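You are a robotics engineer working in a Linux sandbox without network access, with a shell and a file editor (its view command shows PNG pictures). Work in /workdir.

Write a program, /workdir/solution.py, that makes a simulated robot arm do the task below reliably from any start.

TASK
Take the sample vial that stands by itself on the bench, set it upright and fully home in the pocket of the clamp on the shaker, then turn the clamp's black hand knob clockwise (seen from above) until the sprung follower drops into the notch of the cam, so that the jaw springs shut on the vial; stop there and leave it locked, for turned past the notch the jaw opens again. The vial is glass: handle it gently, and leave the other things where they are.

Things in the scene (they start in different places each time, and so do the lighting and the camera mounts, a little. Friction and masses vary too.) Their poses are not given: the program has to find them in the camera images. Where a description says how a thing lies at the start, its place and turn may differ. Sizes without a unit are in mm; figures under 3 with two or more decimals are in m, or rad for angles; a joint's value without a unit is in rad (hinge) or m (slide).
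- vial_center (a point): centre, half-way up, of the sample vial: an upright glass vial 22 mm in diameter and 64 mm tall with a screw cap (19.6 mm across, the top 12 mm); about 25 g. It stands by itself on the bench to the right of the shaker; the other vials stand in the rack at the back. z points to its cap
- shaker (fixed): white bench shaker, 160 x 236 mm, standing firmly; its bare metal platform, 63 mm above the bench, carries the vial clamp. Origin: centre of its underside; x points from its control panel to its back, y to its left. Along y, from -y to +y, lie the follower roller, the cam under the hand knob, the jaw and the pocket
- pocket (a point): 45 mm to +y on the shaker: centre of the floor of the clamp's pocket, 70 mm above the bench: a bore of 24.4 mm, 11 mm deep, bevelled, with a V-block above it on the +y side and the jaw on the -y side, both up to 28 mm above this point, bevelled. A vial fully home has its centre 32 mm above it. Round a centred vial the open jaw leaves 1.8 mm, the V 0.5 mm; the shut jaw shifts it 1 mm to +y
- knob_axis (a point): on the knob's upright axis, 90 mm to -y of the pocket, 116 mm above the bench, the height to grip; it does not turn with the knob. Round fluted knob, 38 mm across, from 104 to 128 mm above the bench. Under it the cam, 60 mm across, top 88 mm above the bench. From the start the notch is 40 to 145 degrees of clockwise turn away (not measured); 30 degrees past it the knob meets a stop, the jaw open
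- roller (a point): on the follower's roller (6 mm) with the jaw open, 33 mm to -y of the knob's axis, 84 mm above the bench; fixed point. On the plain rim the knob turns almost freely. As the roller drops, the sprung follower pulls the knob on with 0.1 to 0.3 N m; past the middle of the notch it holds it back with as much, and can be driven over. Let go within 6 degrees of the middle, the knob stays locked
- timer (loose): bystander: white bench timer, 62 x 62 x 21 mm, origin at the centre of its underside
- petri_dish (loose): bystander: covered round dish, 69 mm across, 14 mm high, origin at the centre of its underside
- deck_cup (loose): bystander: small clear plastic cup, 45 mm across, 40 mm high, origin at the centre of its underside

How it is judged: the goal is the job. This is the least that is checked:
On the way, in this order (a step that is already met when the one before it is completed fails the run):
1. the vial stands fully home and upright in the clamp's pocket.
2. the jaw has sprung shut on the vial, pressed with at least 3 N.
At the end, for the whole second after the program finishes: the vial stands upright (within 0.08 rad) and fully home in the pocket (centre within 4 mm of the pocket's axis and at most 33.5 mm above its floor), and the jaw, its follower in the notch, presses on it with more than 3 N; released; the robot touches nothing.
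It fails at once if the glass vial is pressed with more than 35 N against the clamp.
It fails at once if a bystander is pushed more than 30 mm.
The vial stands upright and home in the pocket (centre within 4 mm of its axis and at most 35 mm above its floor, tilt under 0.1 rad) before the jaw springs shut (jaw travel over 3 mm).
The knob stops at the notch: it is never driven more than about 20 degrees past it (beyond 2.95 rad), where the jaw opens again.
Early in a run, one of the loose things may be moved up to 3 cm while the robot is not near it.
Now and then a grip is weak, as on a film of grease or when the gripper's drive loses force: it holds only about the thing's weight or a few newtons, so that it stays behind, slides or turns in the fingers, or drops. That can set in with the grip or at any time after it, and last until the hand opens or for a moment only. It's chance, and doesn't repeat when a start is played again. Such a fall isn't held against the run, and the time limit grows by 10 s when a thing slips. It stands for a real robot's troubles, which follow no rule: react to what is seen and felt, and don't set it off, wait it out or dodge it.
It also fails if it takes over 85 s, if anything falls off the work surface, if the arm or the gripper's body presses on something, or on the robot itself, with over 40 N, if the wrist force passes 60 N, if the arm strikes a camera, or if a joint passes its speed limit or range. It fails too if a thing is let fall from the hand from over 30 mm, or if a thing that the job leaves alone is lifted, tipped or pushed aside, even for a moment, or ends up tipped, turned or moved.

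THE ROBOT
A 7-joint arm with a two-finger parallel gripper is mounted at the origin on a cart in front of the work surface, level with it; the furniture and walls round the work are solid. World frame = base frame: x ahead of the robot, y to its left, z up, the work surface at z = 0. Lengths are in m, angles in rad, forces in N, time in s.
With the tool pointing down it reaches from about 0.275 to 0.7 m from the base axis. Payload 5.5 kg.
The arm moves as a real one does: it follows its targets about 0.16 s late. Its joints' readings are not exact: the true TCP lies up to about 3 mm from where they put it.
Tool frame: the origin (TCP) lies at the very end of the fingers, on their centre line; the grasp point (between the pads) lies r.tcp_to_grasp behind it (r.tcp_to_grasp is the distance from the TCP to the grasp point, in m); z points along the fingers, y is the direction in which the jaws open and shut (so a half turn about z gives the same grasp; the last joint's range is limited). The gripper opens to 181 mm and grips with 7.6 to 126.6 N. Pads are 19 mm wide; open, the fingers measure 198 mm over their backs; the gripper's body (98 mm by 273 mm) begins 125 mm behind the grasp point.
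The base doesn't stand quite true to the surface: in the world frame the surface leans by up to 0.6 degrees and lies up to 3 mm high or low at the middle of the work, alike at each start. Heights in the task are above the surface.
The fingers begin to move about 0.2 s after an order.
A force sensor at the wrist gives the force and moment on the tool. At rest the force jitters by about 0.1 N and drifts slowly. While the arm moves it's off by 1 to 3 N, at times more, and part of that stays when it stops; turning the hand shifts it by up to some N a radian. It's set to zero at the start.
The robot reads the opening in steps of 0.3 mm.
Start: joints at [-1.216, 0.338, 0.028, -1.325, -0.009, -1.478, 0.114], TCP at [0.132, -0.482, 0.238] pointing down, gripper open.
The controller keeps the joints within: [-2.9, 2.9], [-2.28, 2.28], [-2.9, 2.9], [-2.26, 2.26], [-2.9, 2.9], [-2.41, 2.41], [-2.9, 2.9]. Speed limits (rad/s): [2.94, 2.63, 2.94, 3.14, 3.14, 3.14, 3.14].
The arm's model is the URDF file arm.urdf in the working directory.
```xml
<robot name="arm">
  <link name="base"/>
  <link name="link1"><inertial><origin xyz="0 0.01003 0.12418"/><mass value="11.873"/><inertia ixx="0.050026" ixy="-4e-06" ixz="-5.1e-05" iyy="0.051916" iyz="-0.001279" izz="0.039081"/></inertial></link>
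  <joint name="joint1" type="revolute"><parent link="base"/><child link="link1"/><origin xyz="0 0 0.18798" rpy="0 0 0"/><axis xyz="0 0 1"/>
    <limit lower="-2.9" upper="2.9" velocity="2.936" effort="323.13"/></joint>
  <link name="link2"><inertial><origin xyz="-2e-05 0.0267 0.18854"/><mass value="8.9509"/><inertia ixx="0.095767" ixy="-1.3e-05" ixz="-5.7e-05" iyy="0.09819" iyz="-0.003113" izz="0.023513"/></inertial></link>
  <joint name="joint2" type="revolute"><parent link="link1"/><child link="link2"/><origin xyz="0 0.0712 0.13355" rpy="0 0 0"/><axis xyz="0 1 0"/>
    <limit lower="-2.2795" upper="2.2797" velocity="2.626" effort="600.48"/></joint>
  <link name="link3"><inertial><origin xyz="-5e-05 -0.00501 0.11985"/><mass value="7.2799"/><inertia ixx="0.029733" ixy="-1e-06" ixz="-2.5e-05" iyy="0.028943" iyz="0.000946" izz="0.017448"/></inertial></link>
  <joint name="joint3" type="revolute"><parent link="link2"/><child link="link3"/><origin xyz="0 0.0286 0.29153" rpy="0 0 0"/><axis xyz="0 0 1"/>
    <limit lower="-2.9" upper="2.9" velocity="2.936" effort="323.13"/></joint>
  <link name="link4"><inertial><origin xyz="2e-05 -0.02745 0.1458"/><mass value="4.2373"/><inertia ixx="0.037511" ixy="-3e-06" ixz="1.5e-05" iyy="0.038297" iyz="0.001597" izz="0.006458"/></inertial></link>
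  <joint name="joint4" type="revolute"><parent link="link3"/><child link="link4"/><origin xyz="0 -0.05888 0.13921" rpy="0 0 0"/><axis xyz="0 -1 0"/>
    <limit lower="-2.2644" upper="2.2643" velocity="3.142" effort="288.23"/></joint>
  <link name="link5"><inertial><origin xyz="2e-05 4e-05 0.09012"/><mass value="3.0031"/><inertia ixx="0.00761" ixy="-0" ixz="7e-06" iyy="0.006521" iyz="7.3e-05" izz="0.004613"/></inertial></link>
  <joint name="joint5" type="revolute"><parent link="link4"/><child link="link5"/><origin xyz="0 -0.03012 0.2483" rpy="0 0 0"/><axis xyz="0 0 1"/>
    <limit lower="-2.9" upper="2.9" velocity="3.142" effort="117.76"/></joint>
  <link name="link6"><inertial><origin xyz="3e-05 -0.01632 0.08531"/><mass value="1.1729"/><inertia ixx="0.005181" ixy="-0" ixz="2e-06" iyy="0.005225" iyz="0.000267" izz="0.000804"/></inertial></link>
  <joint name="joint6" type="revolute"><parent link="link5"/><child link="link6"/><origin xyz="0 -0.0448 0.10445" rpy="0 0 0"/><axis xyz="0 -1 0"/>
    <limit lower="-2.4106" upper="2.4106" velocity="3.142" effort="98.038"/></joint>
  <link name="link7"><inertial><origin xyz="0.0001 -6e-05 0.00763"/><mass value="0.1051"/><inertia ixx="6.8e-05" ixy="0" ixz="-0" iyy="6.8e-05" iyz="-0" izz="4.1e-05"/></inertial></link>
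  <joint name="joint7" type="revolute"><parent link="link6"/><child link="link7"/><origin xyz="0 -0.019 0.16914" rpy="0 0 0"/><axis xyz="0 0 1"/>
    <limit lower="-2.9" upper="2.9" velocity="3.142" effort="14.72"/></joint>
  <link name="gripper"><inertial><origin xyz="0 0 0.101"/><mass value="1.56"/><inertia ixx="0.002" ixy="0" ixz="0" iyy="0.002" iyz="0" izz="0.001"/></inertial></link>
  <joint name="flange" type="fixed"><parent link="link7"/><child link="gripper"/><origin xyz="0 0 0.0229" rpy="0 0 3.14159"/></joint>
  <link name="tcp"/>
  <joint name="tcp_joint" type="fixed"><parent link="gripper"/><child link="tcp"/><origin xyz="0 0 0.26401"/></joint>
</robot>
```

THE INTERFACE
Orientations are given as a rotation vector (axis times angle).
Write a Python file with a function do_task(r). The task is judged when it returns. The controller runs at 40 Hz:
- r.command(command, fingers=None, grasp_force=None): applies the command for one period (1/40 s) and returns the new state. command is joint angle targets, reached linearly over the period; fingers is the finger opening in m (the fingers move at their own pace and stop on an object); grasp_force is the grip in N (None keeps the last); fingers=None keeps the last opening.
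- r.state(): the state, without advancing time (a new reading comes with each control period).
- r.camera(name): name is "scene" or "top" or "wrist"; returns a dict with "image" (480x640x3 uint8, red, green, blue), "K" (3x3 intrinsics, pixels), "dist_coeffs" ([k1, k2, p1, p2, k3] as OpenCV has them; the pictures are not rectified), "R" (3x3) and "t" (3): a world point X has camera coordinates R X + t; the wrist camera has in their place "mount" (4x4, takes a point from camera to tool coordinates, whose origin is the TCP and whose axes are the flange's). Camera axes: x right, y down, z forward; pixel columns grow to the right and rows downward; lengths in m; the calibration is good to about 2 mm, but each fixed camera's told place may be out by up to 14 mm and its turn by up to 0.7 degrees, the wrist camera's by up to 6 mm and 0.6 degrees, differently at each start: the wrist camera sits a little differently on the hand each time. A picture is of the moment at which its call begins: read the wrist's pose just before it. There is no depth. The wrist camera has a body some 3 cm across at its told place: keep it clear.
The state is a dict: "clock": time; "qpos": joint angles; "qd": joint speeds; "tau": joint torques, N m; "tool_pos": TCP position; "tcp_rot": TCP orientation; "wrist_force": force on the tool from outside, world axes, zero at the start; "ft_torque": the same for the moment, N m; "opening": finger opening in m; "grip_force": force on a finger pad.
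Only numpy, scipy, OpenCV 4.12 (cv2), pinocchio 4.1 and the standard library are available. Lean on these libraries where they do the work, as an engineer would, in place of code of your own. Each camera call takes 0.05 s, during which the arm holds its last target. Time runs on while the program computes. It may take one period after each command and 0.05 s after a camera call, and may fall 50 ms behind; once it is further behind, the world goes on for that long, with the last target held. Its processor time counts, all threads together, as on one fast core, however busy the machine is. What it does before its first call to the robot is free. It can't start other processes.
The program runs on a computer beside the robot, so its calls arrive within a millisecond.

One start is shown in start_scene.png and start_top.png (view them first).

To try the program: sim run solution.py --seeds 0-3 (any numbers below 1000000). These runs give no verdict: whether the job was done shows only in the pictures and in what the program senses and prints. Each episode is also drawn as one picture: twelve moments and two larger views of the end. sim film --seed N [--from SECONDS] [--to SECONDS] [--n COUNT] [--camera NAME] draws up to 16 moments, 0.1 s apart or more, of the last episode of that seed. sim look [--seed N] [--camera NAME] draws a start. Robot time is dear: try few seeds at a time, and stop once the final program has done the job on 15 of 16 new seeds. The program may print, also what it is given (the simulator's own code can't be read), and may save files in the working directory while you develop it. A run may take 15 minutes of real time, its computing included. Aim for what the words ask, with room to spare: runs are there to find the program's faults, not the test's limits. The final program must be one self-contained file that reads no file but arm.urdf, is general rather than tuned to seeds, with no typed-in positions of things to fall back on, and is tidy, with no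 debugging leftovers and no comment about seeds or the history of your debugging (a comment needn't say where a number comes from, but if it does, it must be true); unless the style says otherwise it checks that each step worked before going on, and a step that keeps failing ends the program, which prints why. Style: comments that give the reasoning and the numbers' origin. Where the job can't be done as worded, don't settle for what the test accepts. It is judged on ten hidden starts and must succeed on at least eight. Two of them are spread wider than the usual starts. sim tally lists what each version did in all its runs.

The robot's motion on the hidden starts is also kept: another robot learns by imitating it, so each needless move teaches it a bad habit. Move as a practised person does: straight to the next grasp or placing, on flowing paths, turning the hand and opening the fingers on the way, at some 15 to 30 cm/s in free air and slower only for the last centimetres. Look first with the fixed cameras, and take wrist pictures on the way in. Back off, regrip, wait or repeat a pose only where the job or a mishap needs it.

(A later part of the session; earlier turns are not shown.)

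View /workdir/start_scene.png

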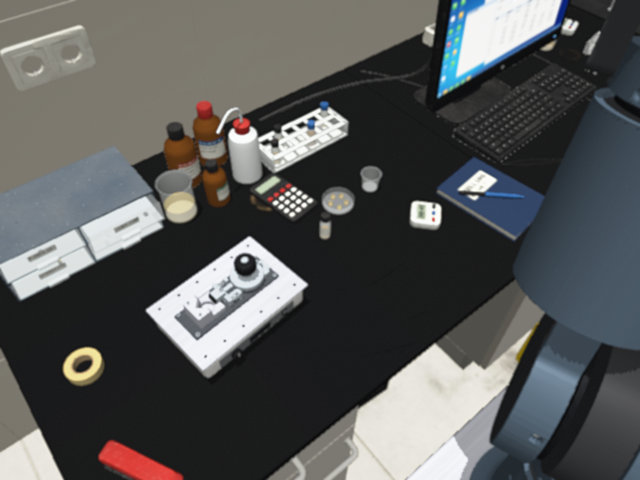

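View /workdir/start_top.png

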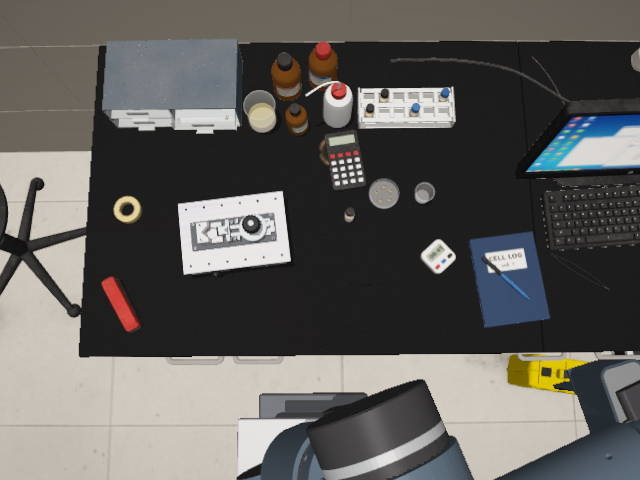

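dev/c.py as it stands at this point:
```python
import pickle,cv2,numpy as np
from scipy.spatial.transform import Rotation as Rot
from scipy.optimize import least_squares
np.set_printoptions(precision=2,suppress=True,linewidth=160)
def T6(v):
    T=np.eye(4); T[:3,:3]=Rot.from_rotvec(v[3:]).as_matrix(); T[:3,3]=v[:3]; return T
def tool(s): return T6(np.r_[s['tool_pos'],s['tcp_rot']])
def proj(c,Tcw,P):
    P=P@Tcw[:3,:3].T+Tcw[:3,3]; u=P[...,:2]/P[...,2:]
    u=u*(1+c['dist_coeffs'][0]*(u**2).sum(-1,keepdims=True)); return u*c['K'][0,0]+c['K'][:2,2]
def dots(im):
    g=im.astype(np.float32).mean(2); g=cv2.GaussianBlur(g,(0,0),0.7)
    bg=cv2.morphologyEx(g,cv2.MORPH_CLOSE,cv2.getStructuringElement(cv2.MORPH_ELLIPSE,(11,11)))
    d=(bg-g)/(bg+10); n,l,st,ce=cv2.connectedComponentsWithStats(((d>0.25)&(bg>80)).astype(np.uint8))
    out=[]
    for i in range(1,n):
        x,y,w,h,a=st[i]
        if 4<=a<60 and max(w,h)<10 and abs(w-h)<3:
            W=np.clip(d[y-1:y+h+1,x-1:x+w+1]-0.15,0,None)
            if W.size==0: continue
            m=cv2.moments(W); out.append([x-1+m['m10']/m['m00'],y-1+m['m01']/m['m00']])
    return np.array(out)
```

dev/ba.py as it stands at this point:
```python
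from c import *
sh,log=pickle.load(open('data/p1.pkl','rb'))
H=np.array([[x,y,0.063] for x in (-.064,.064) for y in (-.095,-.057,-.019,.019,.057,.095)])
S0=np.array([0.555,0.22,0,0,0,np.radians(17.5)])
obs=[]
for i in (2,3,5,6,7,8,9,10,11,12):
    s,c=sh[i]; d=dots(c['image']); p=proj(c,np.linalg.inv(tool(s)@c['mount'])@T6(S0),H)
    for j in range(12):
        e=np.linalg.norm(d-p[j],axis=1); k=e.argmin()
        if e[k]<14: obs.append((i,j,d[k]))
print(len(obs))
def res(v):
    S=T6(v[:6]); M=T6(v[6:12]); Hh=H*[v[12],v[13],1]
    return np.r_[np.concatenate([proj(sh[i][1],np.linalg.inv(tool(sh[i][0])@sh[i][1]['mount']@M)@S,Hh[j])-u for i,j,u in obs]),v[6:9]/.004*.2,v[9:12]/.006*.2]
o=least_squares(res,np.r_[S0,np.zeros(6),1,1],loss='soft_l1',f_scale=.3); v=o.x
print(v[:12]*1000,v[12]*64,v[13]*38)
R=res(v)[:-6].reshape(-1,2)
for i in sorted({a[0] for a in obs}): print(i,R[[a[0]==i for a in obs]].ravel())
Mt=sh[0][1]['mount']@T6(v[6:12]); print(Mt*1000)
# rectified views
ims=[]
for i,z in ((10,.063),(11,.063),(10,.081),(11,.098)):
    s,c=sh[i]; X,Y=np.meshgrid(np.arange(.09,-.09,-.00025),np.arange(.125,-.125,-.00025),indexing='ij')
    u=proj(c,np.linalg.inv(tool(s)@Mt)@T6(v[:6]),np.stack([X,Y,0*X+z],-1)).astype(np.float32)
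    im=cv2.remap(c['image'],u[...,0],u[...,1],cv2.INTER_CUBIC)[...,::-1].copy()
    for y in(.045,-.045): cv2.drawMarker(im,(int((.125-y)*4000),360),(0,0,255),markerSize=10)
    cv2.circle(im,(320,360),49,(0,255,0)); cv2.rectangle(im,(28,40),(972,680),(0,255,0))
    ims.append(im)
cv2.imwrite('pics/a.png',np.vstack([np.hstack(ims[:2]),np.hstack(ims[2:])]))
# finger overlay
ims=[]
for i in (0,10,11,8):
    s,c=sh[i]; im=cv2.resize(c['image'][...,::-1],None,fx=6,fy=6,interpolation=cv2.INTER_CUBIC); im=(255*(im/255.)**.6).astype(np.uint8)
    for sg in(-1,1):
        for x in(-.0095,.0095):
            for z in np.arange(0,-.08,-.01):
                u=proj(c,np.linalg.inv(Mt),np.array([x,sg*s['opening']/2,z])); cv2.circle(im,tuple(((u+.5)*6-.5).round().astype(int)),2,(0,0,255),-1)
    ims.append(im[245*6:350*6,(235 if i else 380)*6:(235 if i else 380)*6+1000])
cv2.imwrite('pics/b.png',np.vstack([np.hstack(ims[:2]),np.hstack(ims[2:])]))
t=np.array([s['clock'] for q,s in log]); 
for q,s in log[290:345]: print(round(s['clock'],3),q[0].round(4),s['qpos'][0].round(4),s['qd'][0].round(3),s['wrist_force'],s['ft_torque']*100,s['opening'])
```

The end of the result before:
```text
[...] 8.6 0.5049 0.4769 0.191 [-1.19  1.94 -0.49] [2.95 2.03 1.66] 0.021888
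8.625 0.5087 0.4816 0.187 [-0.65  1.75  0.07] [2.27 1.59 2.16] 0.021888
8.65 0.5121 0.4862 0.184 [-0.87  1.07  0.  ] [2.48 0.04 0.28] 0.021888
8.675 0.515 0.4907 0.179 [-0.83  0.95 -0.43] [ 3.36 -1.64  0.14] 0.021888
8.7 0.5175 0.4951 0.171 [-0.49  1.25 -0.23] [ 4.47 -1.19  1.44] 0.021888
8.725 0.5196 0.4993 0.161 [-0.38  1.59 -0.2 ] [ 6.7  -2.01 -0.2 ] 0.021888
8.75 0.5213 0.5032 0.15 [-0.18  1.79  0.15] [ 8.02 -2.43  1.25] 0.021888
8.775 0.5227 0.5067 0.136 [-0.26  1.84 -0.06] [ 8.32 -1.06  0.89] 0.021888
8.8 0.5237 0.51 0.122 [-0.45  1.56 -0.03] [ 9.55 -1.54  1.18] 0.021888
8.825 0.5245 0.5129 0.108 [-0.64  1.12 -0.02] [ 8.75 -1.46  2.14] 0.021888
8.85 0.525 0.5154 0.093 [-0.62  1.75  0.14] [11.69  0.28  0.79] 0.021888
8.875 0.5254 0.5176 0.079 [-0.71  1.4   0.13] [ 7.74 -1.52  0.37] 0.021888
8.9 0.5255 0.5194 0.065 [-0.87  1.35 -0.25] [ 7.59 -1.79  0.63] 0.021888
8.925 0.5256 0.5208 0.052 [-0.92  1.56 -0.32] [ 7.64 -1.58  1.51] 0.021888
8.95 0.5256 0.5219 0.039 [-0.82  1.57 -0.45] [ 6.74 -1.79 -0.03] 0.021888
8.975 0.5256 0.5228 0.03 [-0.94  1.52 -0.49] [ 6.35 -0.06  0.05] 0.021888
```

```bash
cd /workdir; python - <<'E'
s=open('dev/ba.py').read()
s=s.replace("""    for j in range(12):
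""","""    sf=(d[:,None]-p[None]).reshape(-1,2); sf=sf[np.linalg.norm(sf,axis=1)<30]
    if not len(sf): continue
    sc=[np.clip(7-np.linalg.norm(d[:,None]-(p+f)[None],axis=2).min(0),0,9).sum() for f in sf]; f=sf[np.argmax(sc)]; p=p+f; print(i,len(d),f,max(sc))
    for j in range(12):
""").replace("e[k]<14","e[k]<7").replace("for q,s in log[290:345]","for q,s in []")
open('dev/ba.py','w').write(s)
E
python dev/ba.py
```

```text
2 4 [11.57 27.57] 7.0
5 13 [ 9.11 24.79] 27.34509227744074
6 23 [ 3.75 17.41] 56.189312228617815
7 11 [ 1.75 15.61] 39.44500694504315
8 16 [ 1.79 17.84] 31.06588726880964
9 17 [ 1.78 16.47] 31.9582687608511
10 19 [ 2.05 20.18] 46.62469788221645
11 21 [14.49 -5.85] 40.50203913609788
12 18 [-17.39  19.49] 33.810097922598445
61
[569.37 210.41  -3.28  -4.3    7.05 320.15   9.39  -4.46  -2.32   6.31  -3.85  -2.9 ] 64.42188201136861 40.1941087529212
2 [-0.06 -0.01]
5 [ 0.01 -0.12 -0.06 -0.03 -0.01  0.01  0.06 -0.15  0.06 -0.09]
6 [ 0.09  0.24 -0.11 -0.01 -0.04 -0.04 -0.02 -0.03 -0.05  0.05 -0.01 -0.12 -0.04 -0.13 -0.09 -0.09 -0.14  0.47 -0.09  0.07 -0.02  0.04]
7 [ 0.11  0.02  0.01 -0.08  0.    0.05  0.12 -0.11  0.14 -0.11  0.08  0.02 -0.02 -0.1 ]
8 [-0.05 -0.21  0.04 -0.12 -0.01 -0.05 -0.21 -0.13 -0.18 -0.11 -0.23  0.07]
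9 [ 0.21  0.11  0.06 -0.09 -0.02  0.03  0.01 -0.07 -0.01 -0.04 -0.08  0.08]
10 [0.42 0.15 0.48 0.26 0.49 0.28 0.45 0.47 0.38 0.09 0.39 0.22 0.34 0.34 0.34 0.32 0.31 0.49]
11 [-7.67  0.38 -7.72  0.27 -7.84  0.15 -7.23 -0.01 -8.46  0.01 -8.41  0.03 -8.19  0.05 -7.99  0.11 -7.71  0.07 -7.12  0.13]
12 [  2.96 -33.47   2.87 -29.94   2.24 -28.3    0.64 -34.79   0.33 -33.31   0.   -32.37]
[[   2.15 -976.65 -214.84   85.53]
 [ 999.99    2.98   -3.56   10.95]
 [   4.12 -214.83  976.64 -246.43]
 [   0.      0.      0.   1000.  ]]
```

```bash
cd /workdir; sed -i 's/(-.095,-.057,-.019,.019,.057,.095)/(-.1,-.06,-.02,.02,.06,.1)/; s/v\[13\]\*38/v[13]*40/; s/S0=np.array(\[0.555,0.22,/S0=np.array([0.563,0.207,/' dev/ba.py; python dev/ba.py
```

```text
2 4 [0.74 6.54] 7.0
3 5 [0.62 7.6 ] 7.0
5 13 [0.3  6.43] 29.016493678828187
6 23 [-0.86  3.3 ] 60.560224125093036
7 11 [-1.26  3.11] 40.79452619054733
8 16 [-1.09  5.31] 32.98227508354458
9 17 [-2.04  3.33] 34.12653079959547
10 19 [-1.78  4.04] 48.14147024653354
11 21 [-2.43 -1.19] 56.336173390824925
12 18 [-7.51 -0.88] 44.672050655158245
64
[567.21 205.5   -2.59  -2.69   0.43 316.22   5.02  -0.27  -0.85   6.16  -1.8    1.83] 64.20930937998111 40.105887284700685
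2 [-0.03  0.03]
3 [0.16 0.5 ]
5 [ 0.01 -0.13 -0.07 -0.04 -0.04 -0.02  0.07 -0.25  0.06 -0.26]
6 [ 0.09  0.16 -0.13 -0.07 -0.08 -0.1  -0.08 -0.11 -0.12 -0.04 -0.03 -0.02 -0.06 -0.07 -0.12 -0.07 -0.17  0.45 -0.12 -0.01 -0.06 -0.12]
7 [ 0.05  0.   -0.07 -0.1  -0.09  0.02  0.06  0.03  0.07 -0.    0.    0.07 -0.1  -0.11]
8 [ 0.07 -0.13  0.15 -0.08  0.07 -0.05 -0.    0.12  0.04  0.05 -0.01  0.12]
9 [ 0.24  0.13  0.06 -0.09 -0.03  0.01  0.04  0.08  0.03  0.04 -0.05  0.08]
10 [ 0.05 -0.07  0.08  0.01  0.07 -0.01  0.    0.14  0.06  0.02  0.05  0.08 -0.01  0.11 -0.02 -0.02 -0.05  0.03]
11 [ 0.01  0.1  -0.05  0.07 -0.25  0.03 -0.02  0.05 -0.1  -0.06 -0.08 -0.05  0.01 -0.05  0.01 -0.   -0.01 -0.05  0.21  0.01]
12 [-0.18 -0.02 -0.05 -0.07  0.37  0.29  0.01  0.32  0.07 -0.06  0.06 -0.08  0.03 -0.01 -0.03 -0.55]
[[  -2.02 -976.62 -214.97   81.12]
 [1000.     -1.74   -1.49    6.58]
 [   1.08 -214.98  976.62 -245.93]
 [   0.      0.      0.   1000.  ]]
```

View /workdir/pics/a.png

View /workdir/pics/b.png

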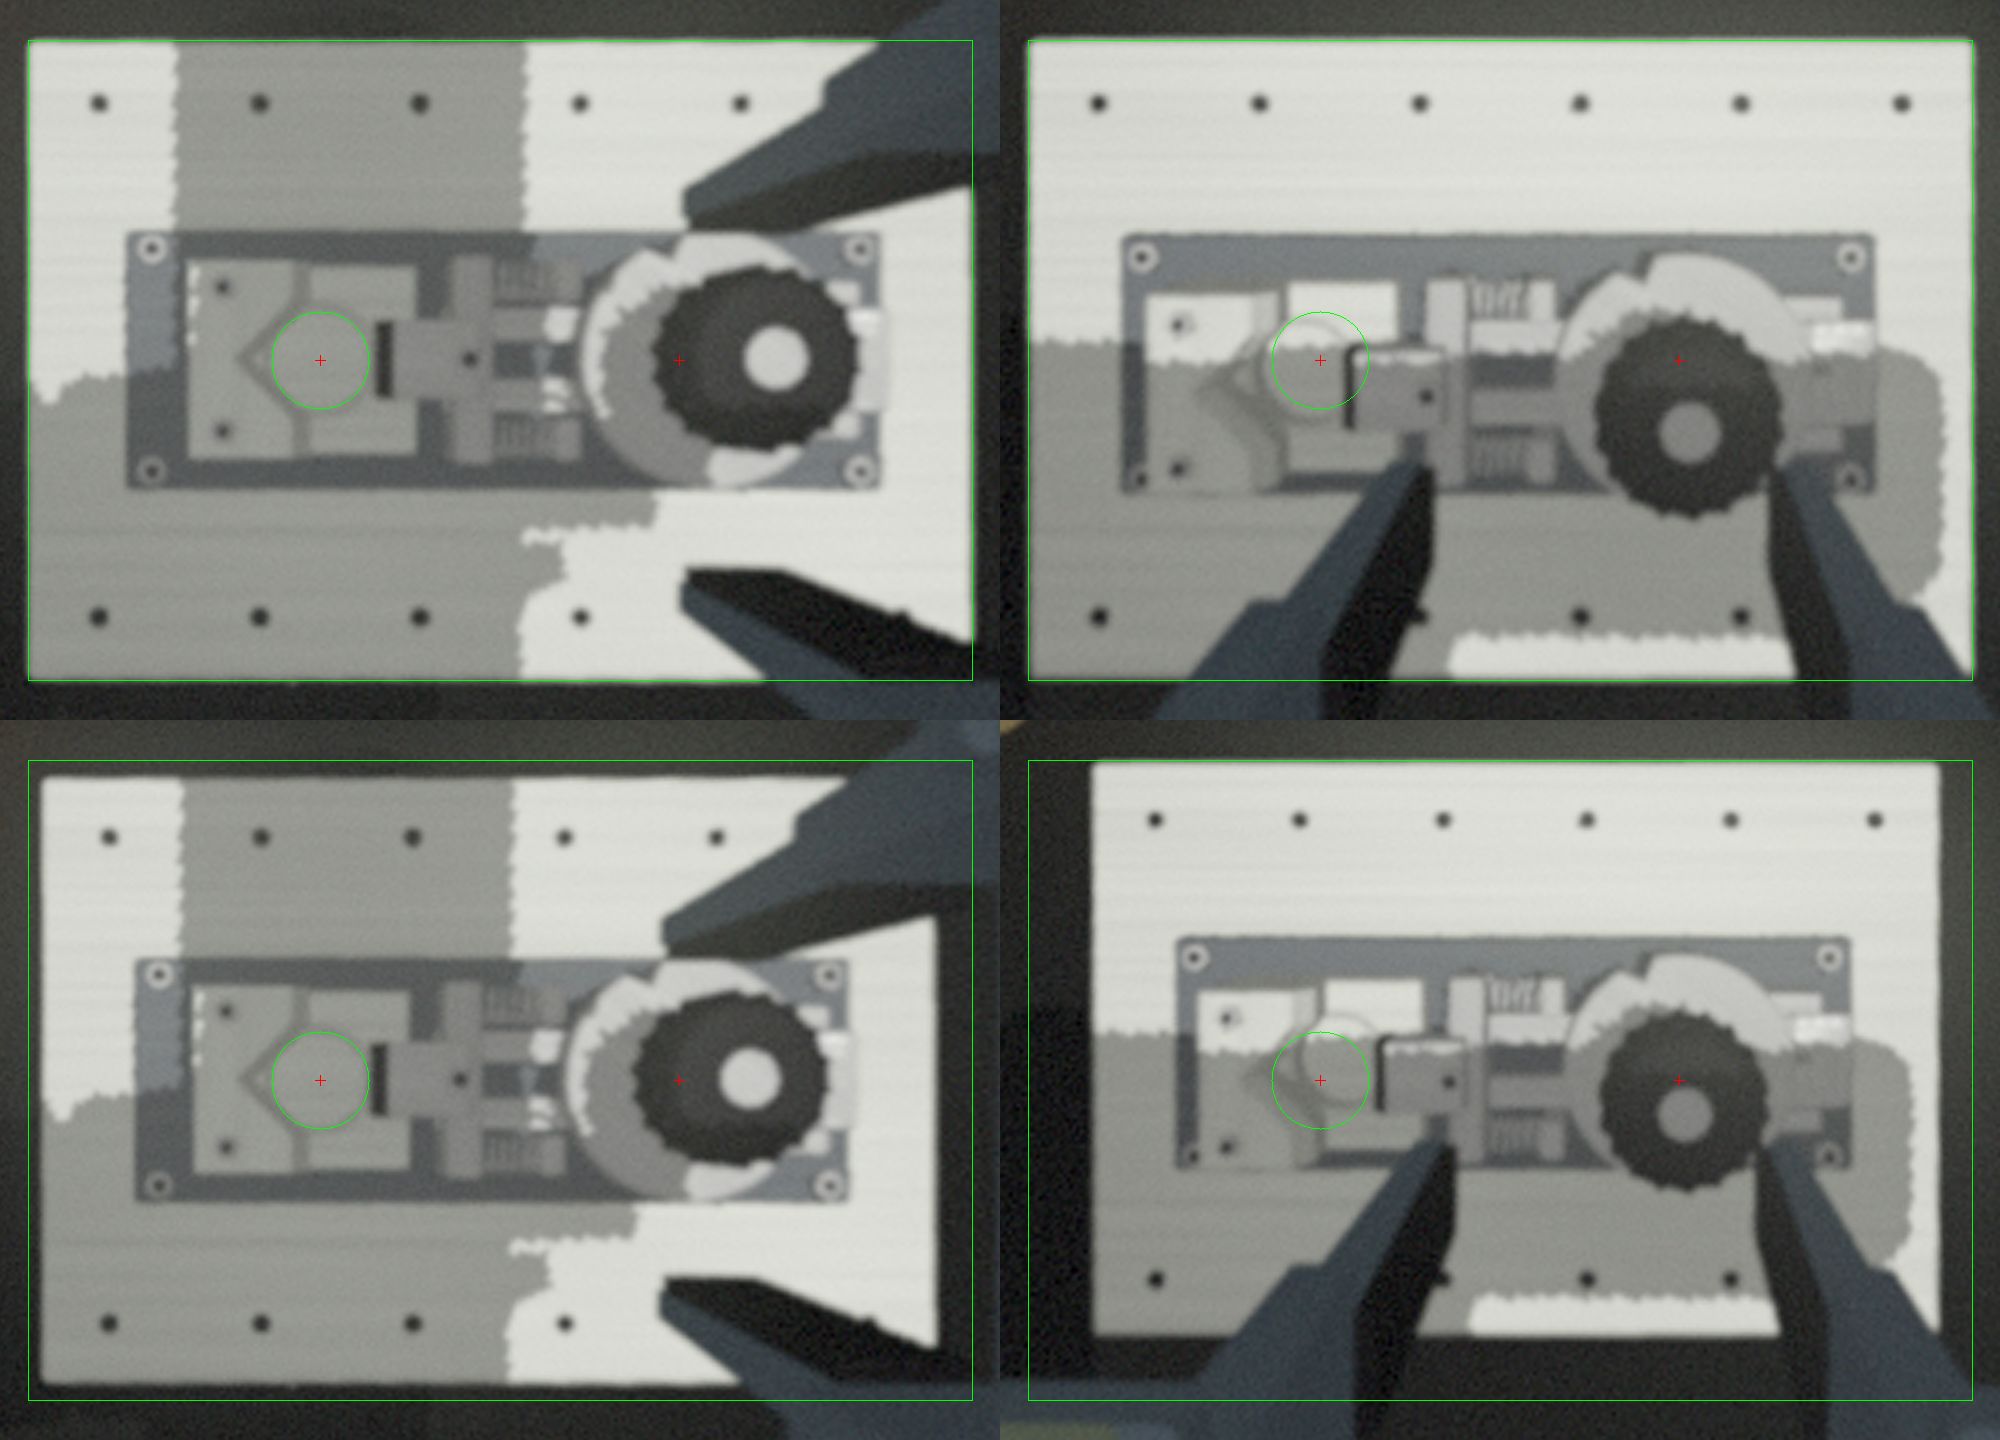

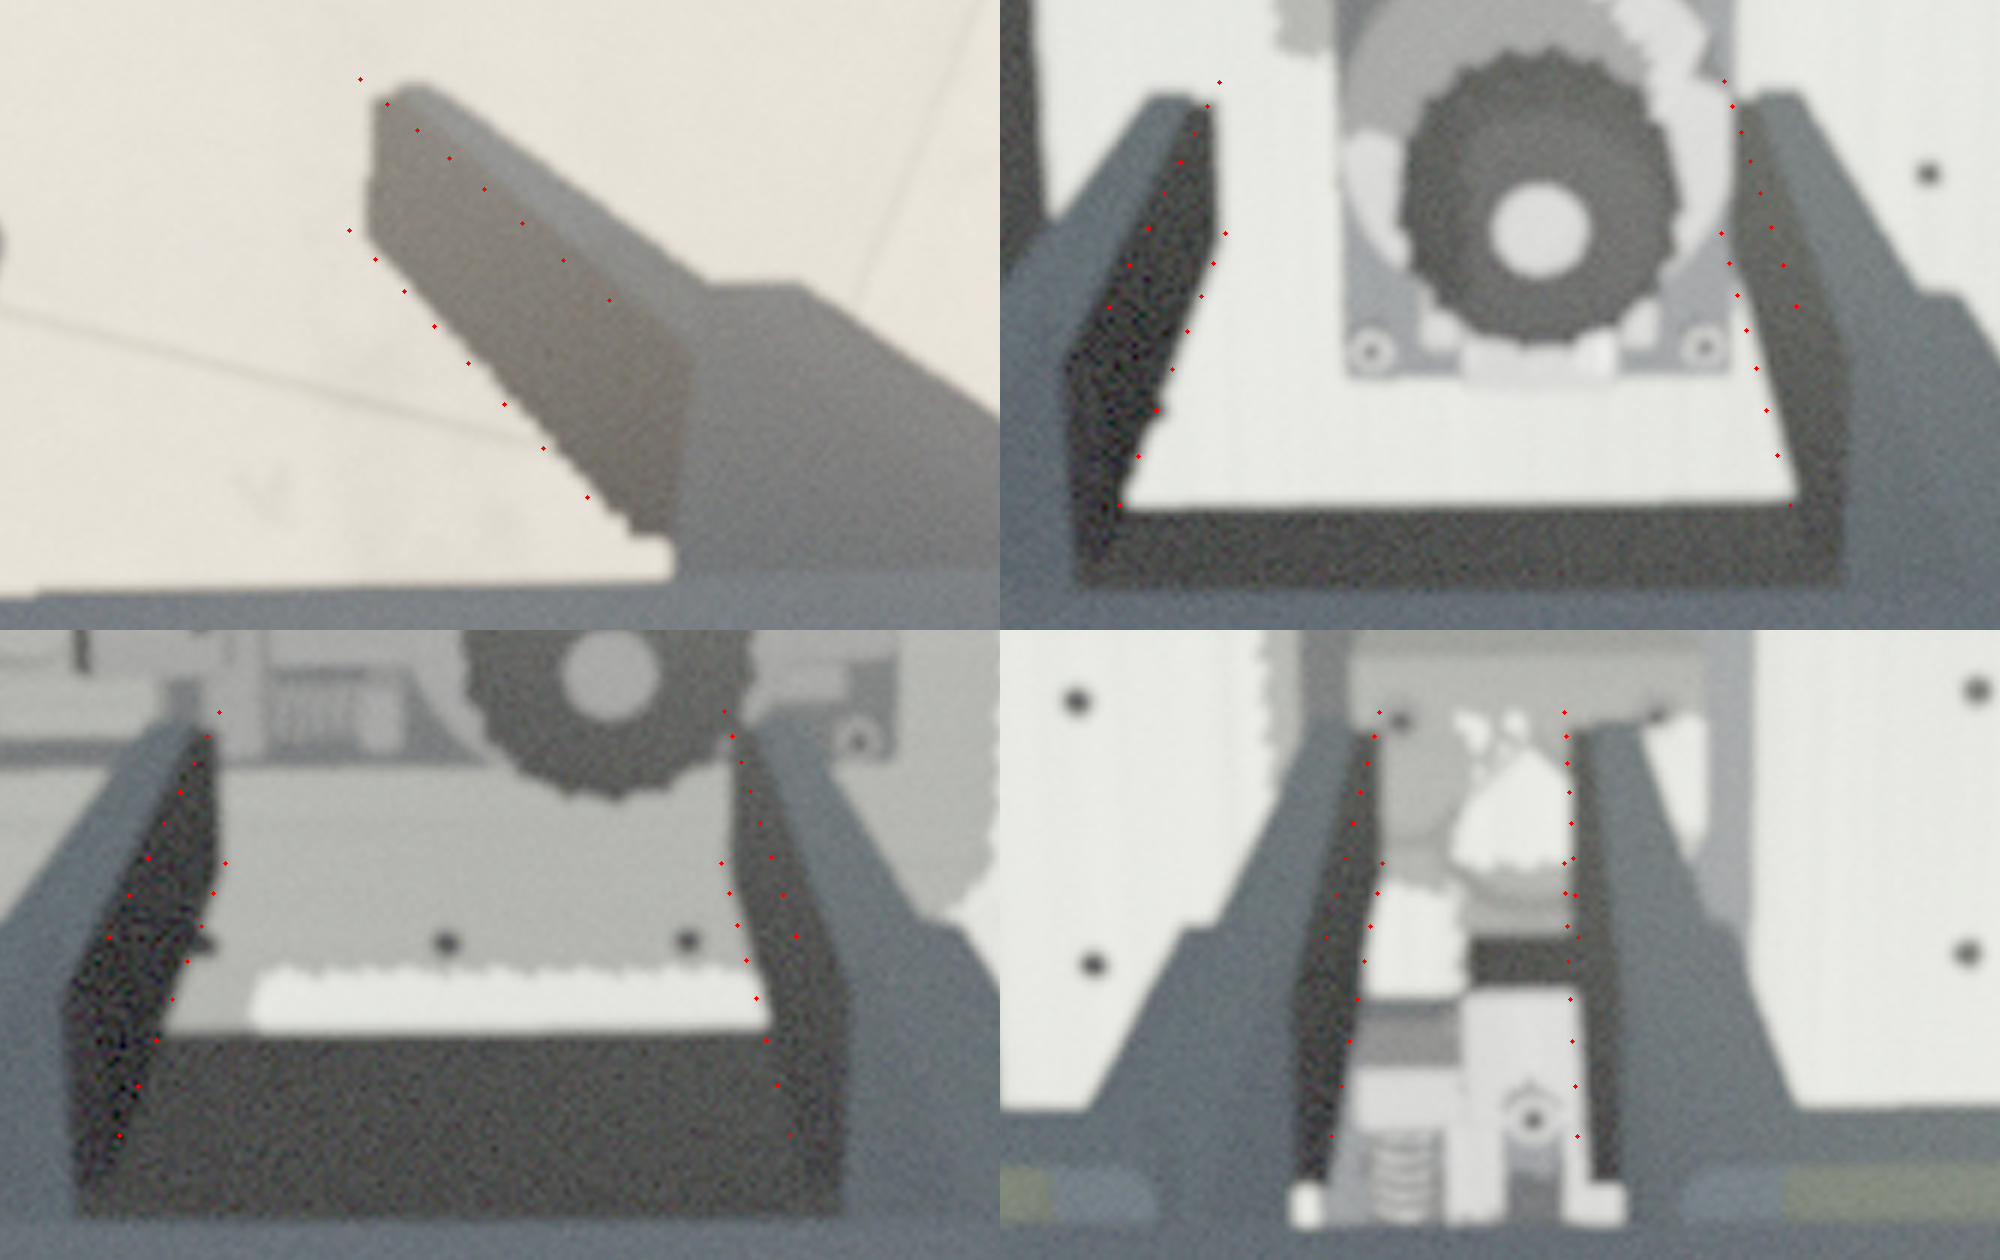

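```bash
cd /workdir; cat > dev/fing.py <<'E'
from c import *
from scipy.ndimage import map_coordinates as mc
sh,log=pickle.load(open('data/p1.pkl','rb'))
M0=sh[0][1]['mount']@T6(np.array([5.02,-0.27,-0.85,6.16,-1.8,1.83])/1000)
def edges(p):
    dz,a,b,z0,a2,c,c2,d0,d1,x1,z1,e,x2,y2,bx=p
    return [((-a,b,z0-3),(-a,b,-60)),((-7,b,z0),(7,b,z0)),((a2,c,-8),(a2,c2,-65)),((a2,d0,0),(x1,d1,z1)),((a2,c+1,0),(a2,d0,0)),((x1,d1,z1),(x1,e,z1)),((x1,e,z1),(x2,y2,-85))]
p0=np.array([3.5,9.5,0,-1,10,1.5,1.5,8.5,12,11,-62,20,11,26,49.])
def pts(p,o):
    out=[]
    for sg in(-1,1):
        for A,B in edges(p):
            t=np.linspace(.15,.85,8)[:,None]; P=np.array(A)*(1-t)+np.array(B)*t; P[:,1]=sg*(P[:,1]+o*500); out.append(P)
    for y in (-20,): out.append(np.c_[np.full(8,p[-1]),np.linspace(-8,8,8),np.full(8,-136.5)])
    return np.array(out)/1000
def px(p,i):
    s,c=sh[i]; M=M0.copy(); M[2,3]+=p[0]/1000; return proj(c,np.linalg.inv(M),pts(p,s['opening']))
ids=[0,1,2,6,7,8,9,10,11,12]; p=p0.copy()
for R in (5,3.5,2.5,2,1.5):
    obs=[]
    for i in ids:
        U=px(p,i); t=U[:,-1]-U[:,0]; n=np.c_[-t[:,1],t[:,0]]/np.linalg.norm(t,axis=1)[:,None]
        k=np.arange(-R-1,R+1.01,.25); Q=U[:,:,None]+n[:,None,None]*k[:,None]
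        im=cv2.GaussianBlur(sh[i][1]['image'].astype(np.float32),(0,0),.7)
        V=np.stack([mc(im[...,ch],[Q[...,1],Q[...,0]],order=3) for ch in range(3)],-1)
        G=np.linalg.norm(V[:,:,8:]-V[:,:,:-8],axis=-1); j=G.argmax(-1); w=(G.max(-1)>20)&(j>0)&(j<G.shape[-1]-1)
        obs.append((i,n,(U*n[:,None]).sum(-1)+k[4:-4][j],w))
    f=lambda p:np.r_[np.concatenate([(((px(p,i)*n[:,None]).sum(-1)-d)*w).ravel() for i,n,d,w in obs]),(p-p0)*.05]
    p=least_squares(f,p,loss='cauchy',f_scale=.4).x; print(p,np.median(abs(f(p)[f(p)!=0])))
for i,n,d,w in obs: print(i,np.ma.median(np.ma.array((px(p,i)*n[:,None]).sum(-1)-d,mask=~w),1).filled(9))
print(np.array(edges(p)).round(1).tolist())
ims=[]
for i in (0,10,2,8):
    s,c=sh[i]; im=cv2.resize(c['image'][...,::-1],None,fx=6,fy=6,interpolation=cv2.INTER_CUBIC); im=(255*(im/255.)**.6).astype(np.uint8)
    for u in px(p,i).reshape(-1,2): cv2.circle(im,tuple(((u+.5)*6-.5).round().astype(int)),2,(0,0,255),-1)
    ims.append(im[245*6:350*6,(235 if i else 380)*6:(235 if i else 380)*6+1000])
cv2.imwrite('pics/b.png',np.vstack([np.hstack(ims[:2]),np.hstack(ims[2:])]))
E
python dev/fing.py
```

View /workdir/pics/b.png

```text
[  1.39  10.16   0.34  -1.95   8.76   2.43   2.08   8.6   11.75   8.95 -63.78  22.52  13.21  20.72  49.06] 0.5497649092584993
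[  0.53  10.11   0.36  -2.78   8.56   2.59   2.23   8.59  11.66   9.12 -65.11  21.45   5.73  23.66  48.91] 0.4707287859832263
[  0.45  10.2    0.35  -2.86   8.51   2.73   2.2    8.71  11.4    9.56 -66.18  19.85   7.48  23.57  48.98] 0.46517978495847956
[  0.07  10.     0.34  -3.26   8.42   2.77   2.28   8.65  11.5    9.47 -66.35  19.79   8.65  21.62  48.86] 0.4737786397600985
[ -0.37  10.37   0.41  -3.49   8.27   3.     2.2    8.71  11.52   9.62 -67.16  19.49   8.62  21.69  48.74] 0.38024067219524227
0 [-0.1  -1.23 -0.02 -0.08 -0.64 -0.12  0.37  1.55 -0.38  9.    0.33  0.77  0.25 -0.    0.49]
1 [ 9.    9.    0.09 -0.21 -0.77  0.    0.01  1.53 -0.25  1.31  0.83  0.27  1.    0.72  9.  ]
2 [ 0.67 -0.94  0.34  0.18 -0.52  0.    9.    9.    9.    0.92  0.9   0.77  0.25 -0.12  9.  ]
6 [ 0.38 -0.58  0.21  1.04  0.23 -0.25  9.    0.42  0.47  0.62  0.19  0.52 -0.25  0.42 -0.51]
7 [ 0.75 -1.08  0.29  1.04  0.23  0.75 -0.07  0.66 -0.28  0.83  0.17 -0.23 -0.5   9.   -0.01]
8 [ 0.63 -0.83  0.33  0.53  9.    0.75 -0.03  0.42 -0.4   1.17 -0.07  0.15 -0.13  9.    1.11]
9 [-0.1  -0.31  0.09  1.01  0.23  0.    9.    1.03  0.07  0.93  0.17  0.02 -0.25  9.   -1.26]
10 [ 0.02 -0.56  0.08  1.11  0.23  0.13  9.    1.04 -0.43  0.87  0.17  0.02 -0.25 -0.76 -1.26]
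11 [ 0.27 -0.56  0.1   1.08  0.23  0.38  9.    0.78 -0.18  1.14  0.41  0.77 -0.63  0.55  9.  ]
12 [ 0.77 -0.81  0.1   0.8   0.23  0.38 -0.05  0.78 -0.18  0.89  0.46  0.02  0.62  9.   -0.01]
[[[-10.4, 0.4, -6.5], [-10.4, 0.4, -60.0]], [[-7.0, 0.4, -3.5], [7.0, 0.4, -3.5]], [[8.3, 3.0, -8.0], [8.3, 2.2, -65.0]], [[8.3, 8.7, 0.0], [9.6, 11.5, -67.2]], [[8.3, 4.0, 0.0], [8.3, 8.7, 0.0]], [[9.6, 11.5, -67.2], [9.6, 19.5, -67.2]], [[9.6, 19.5, -67.2], [8.6, 21.7, -85.0]]]
```

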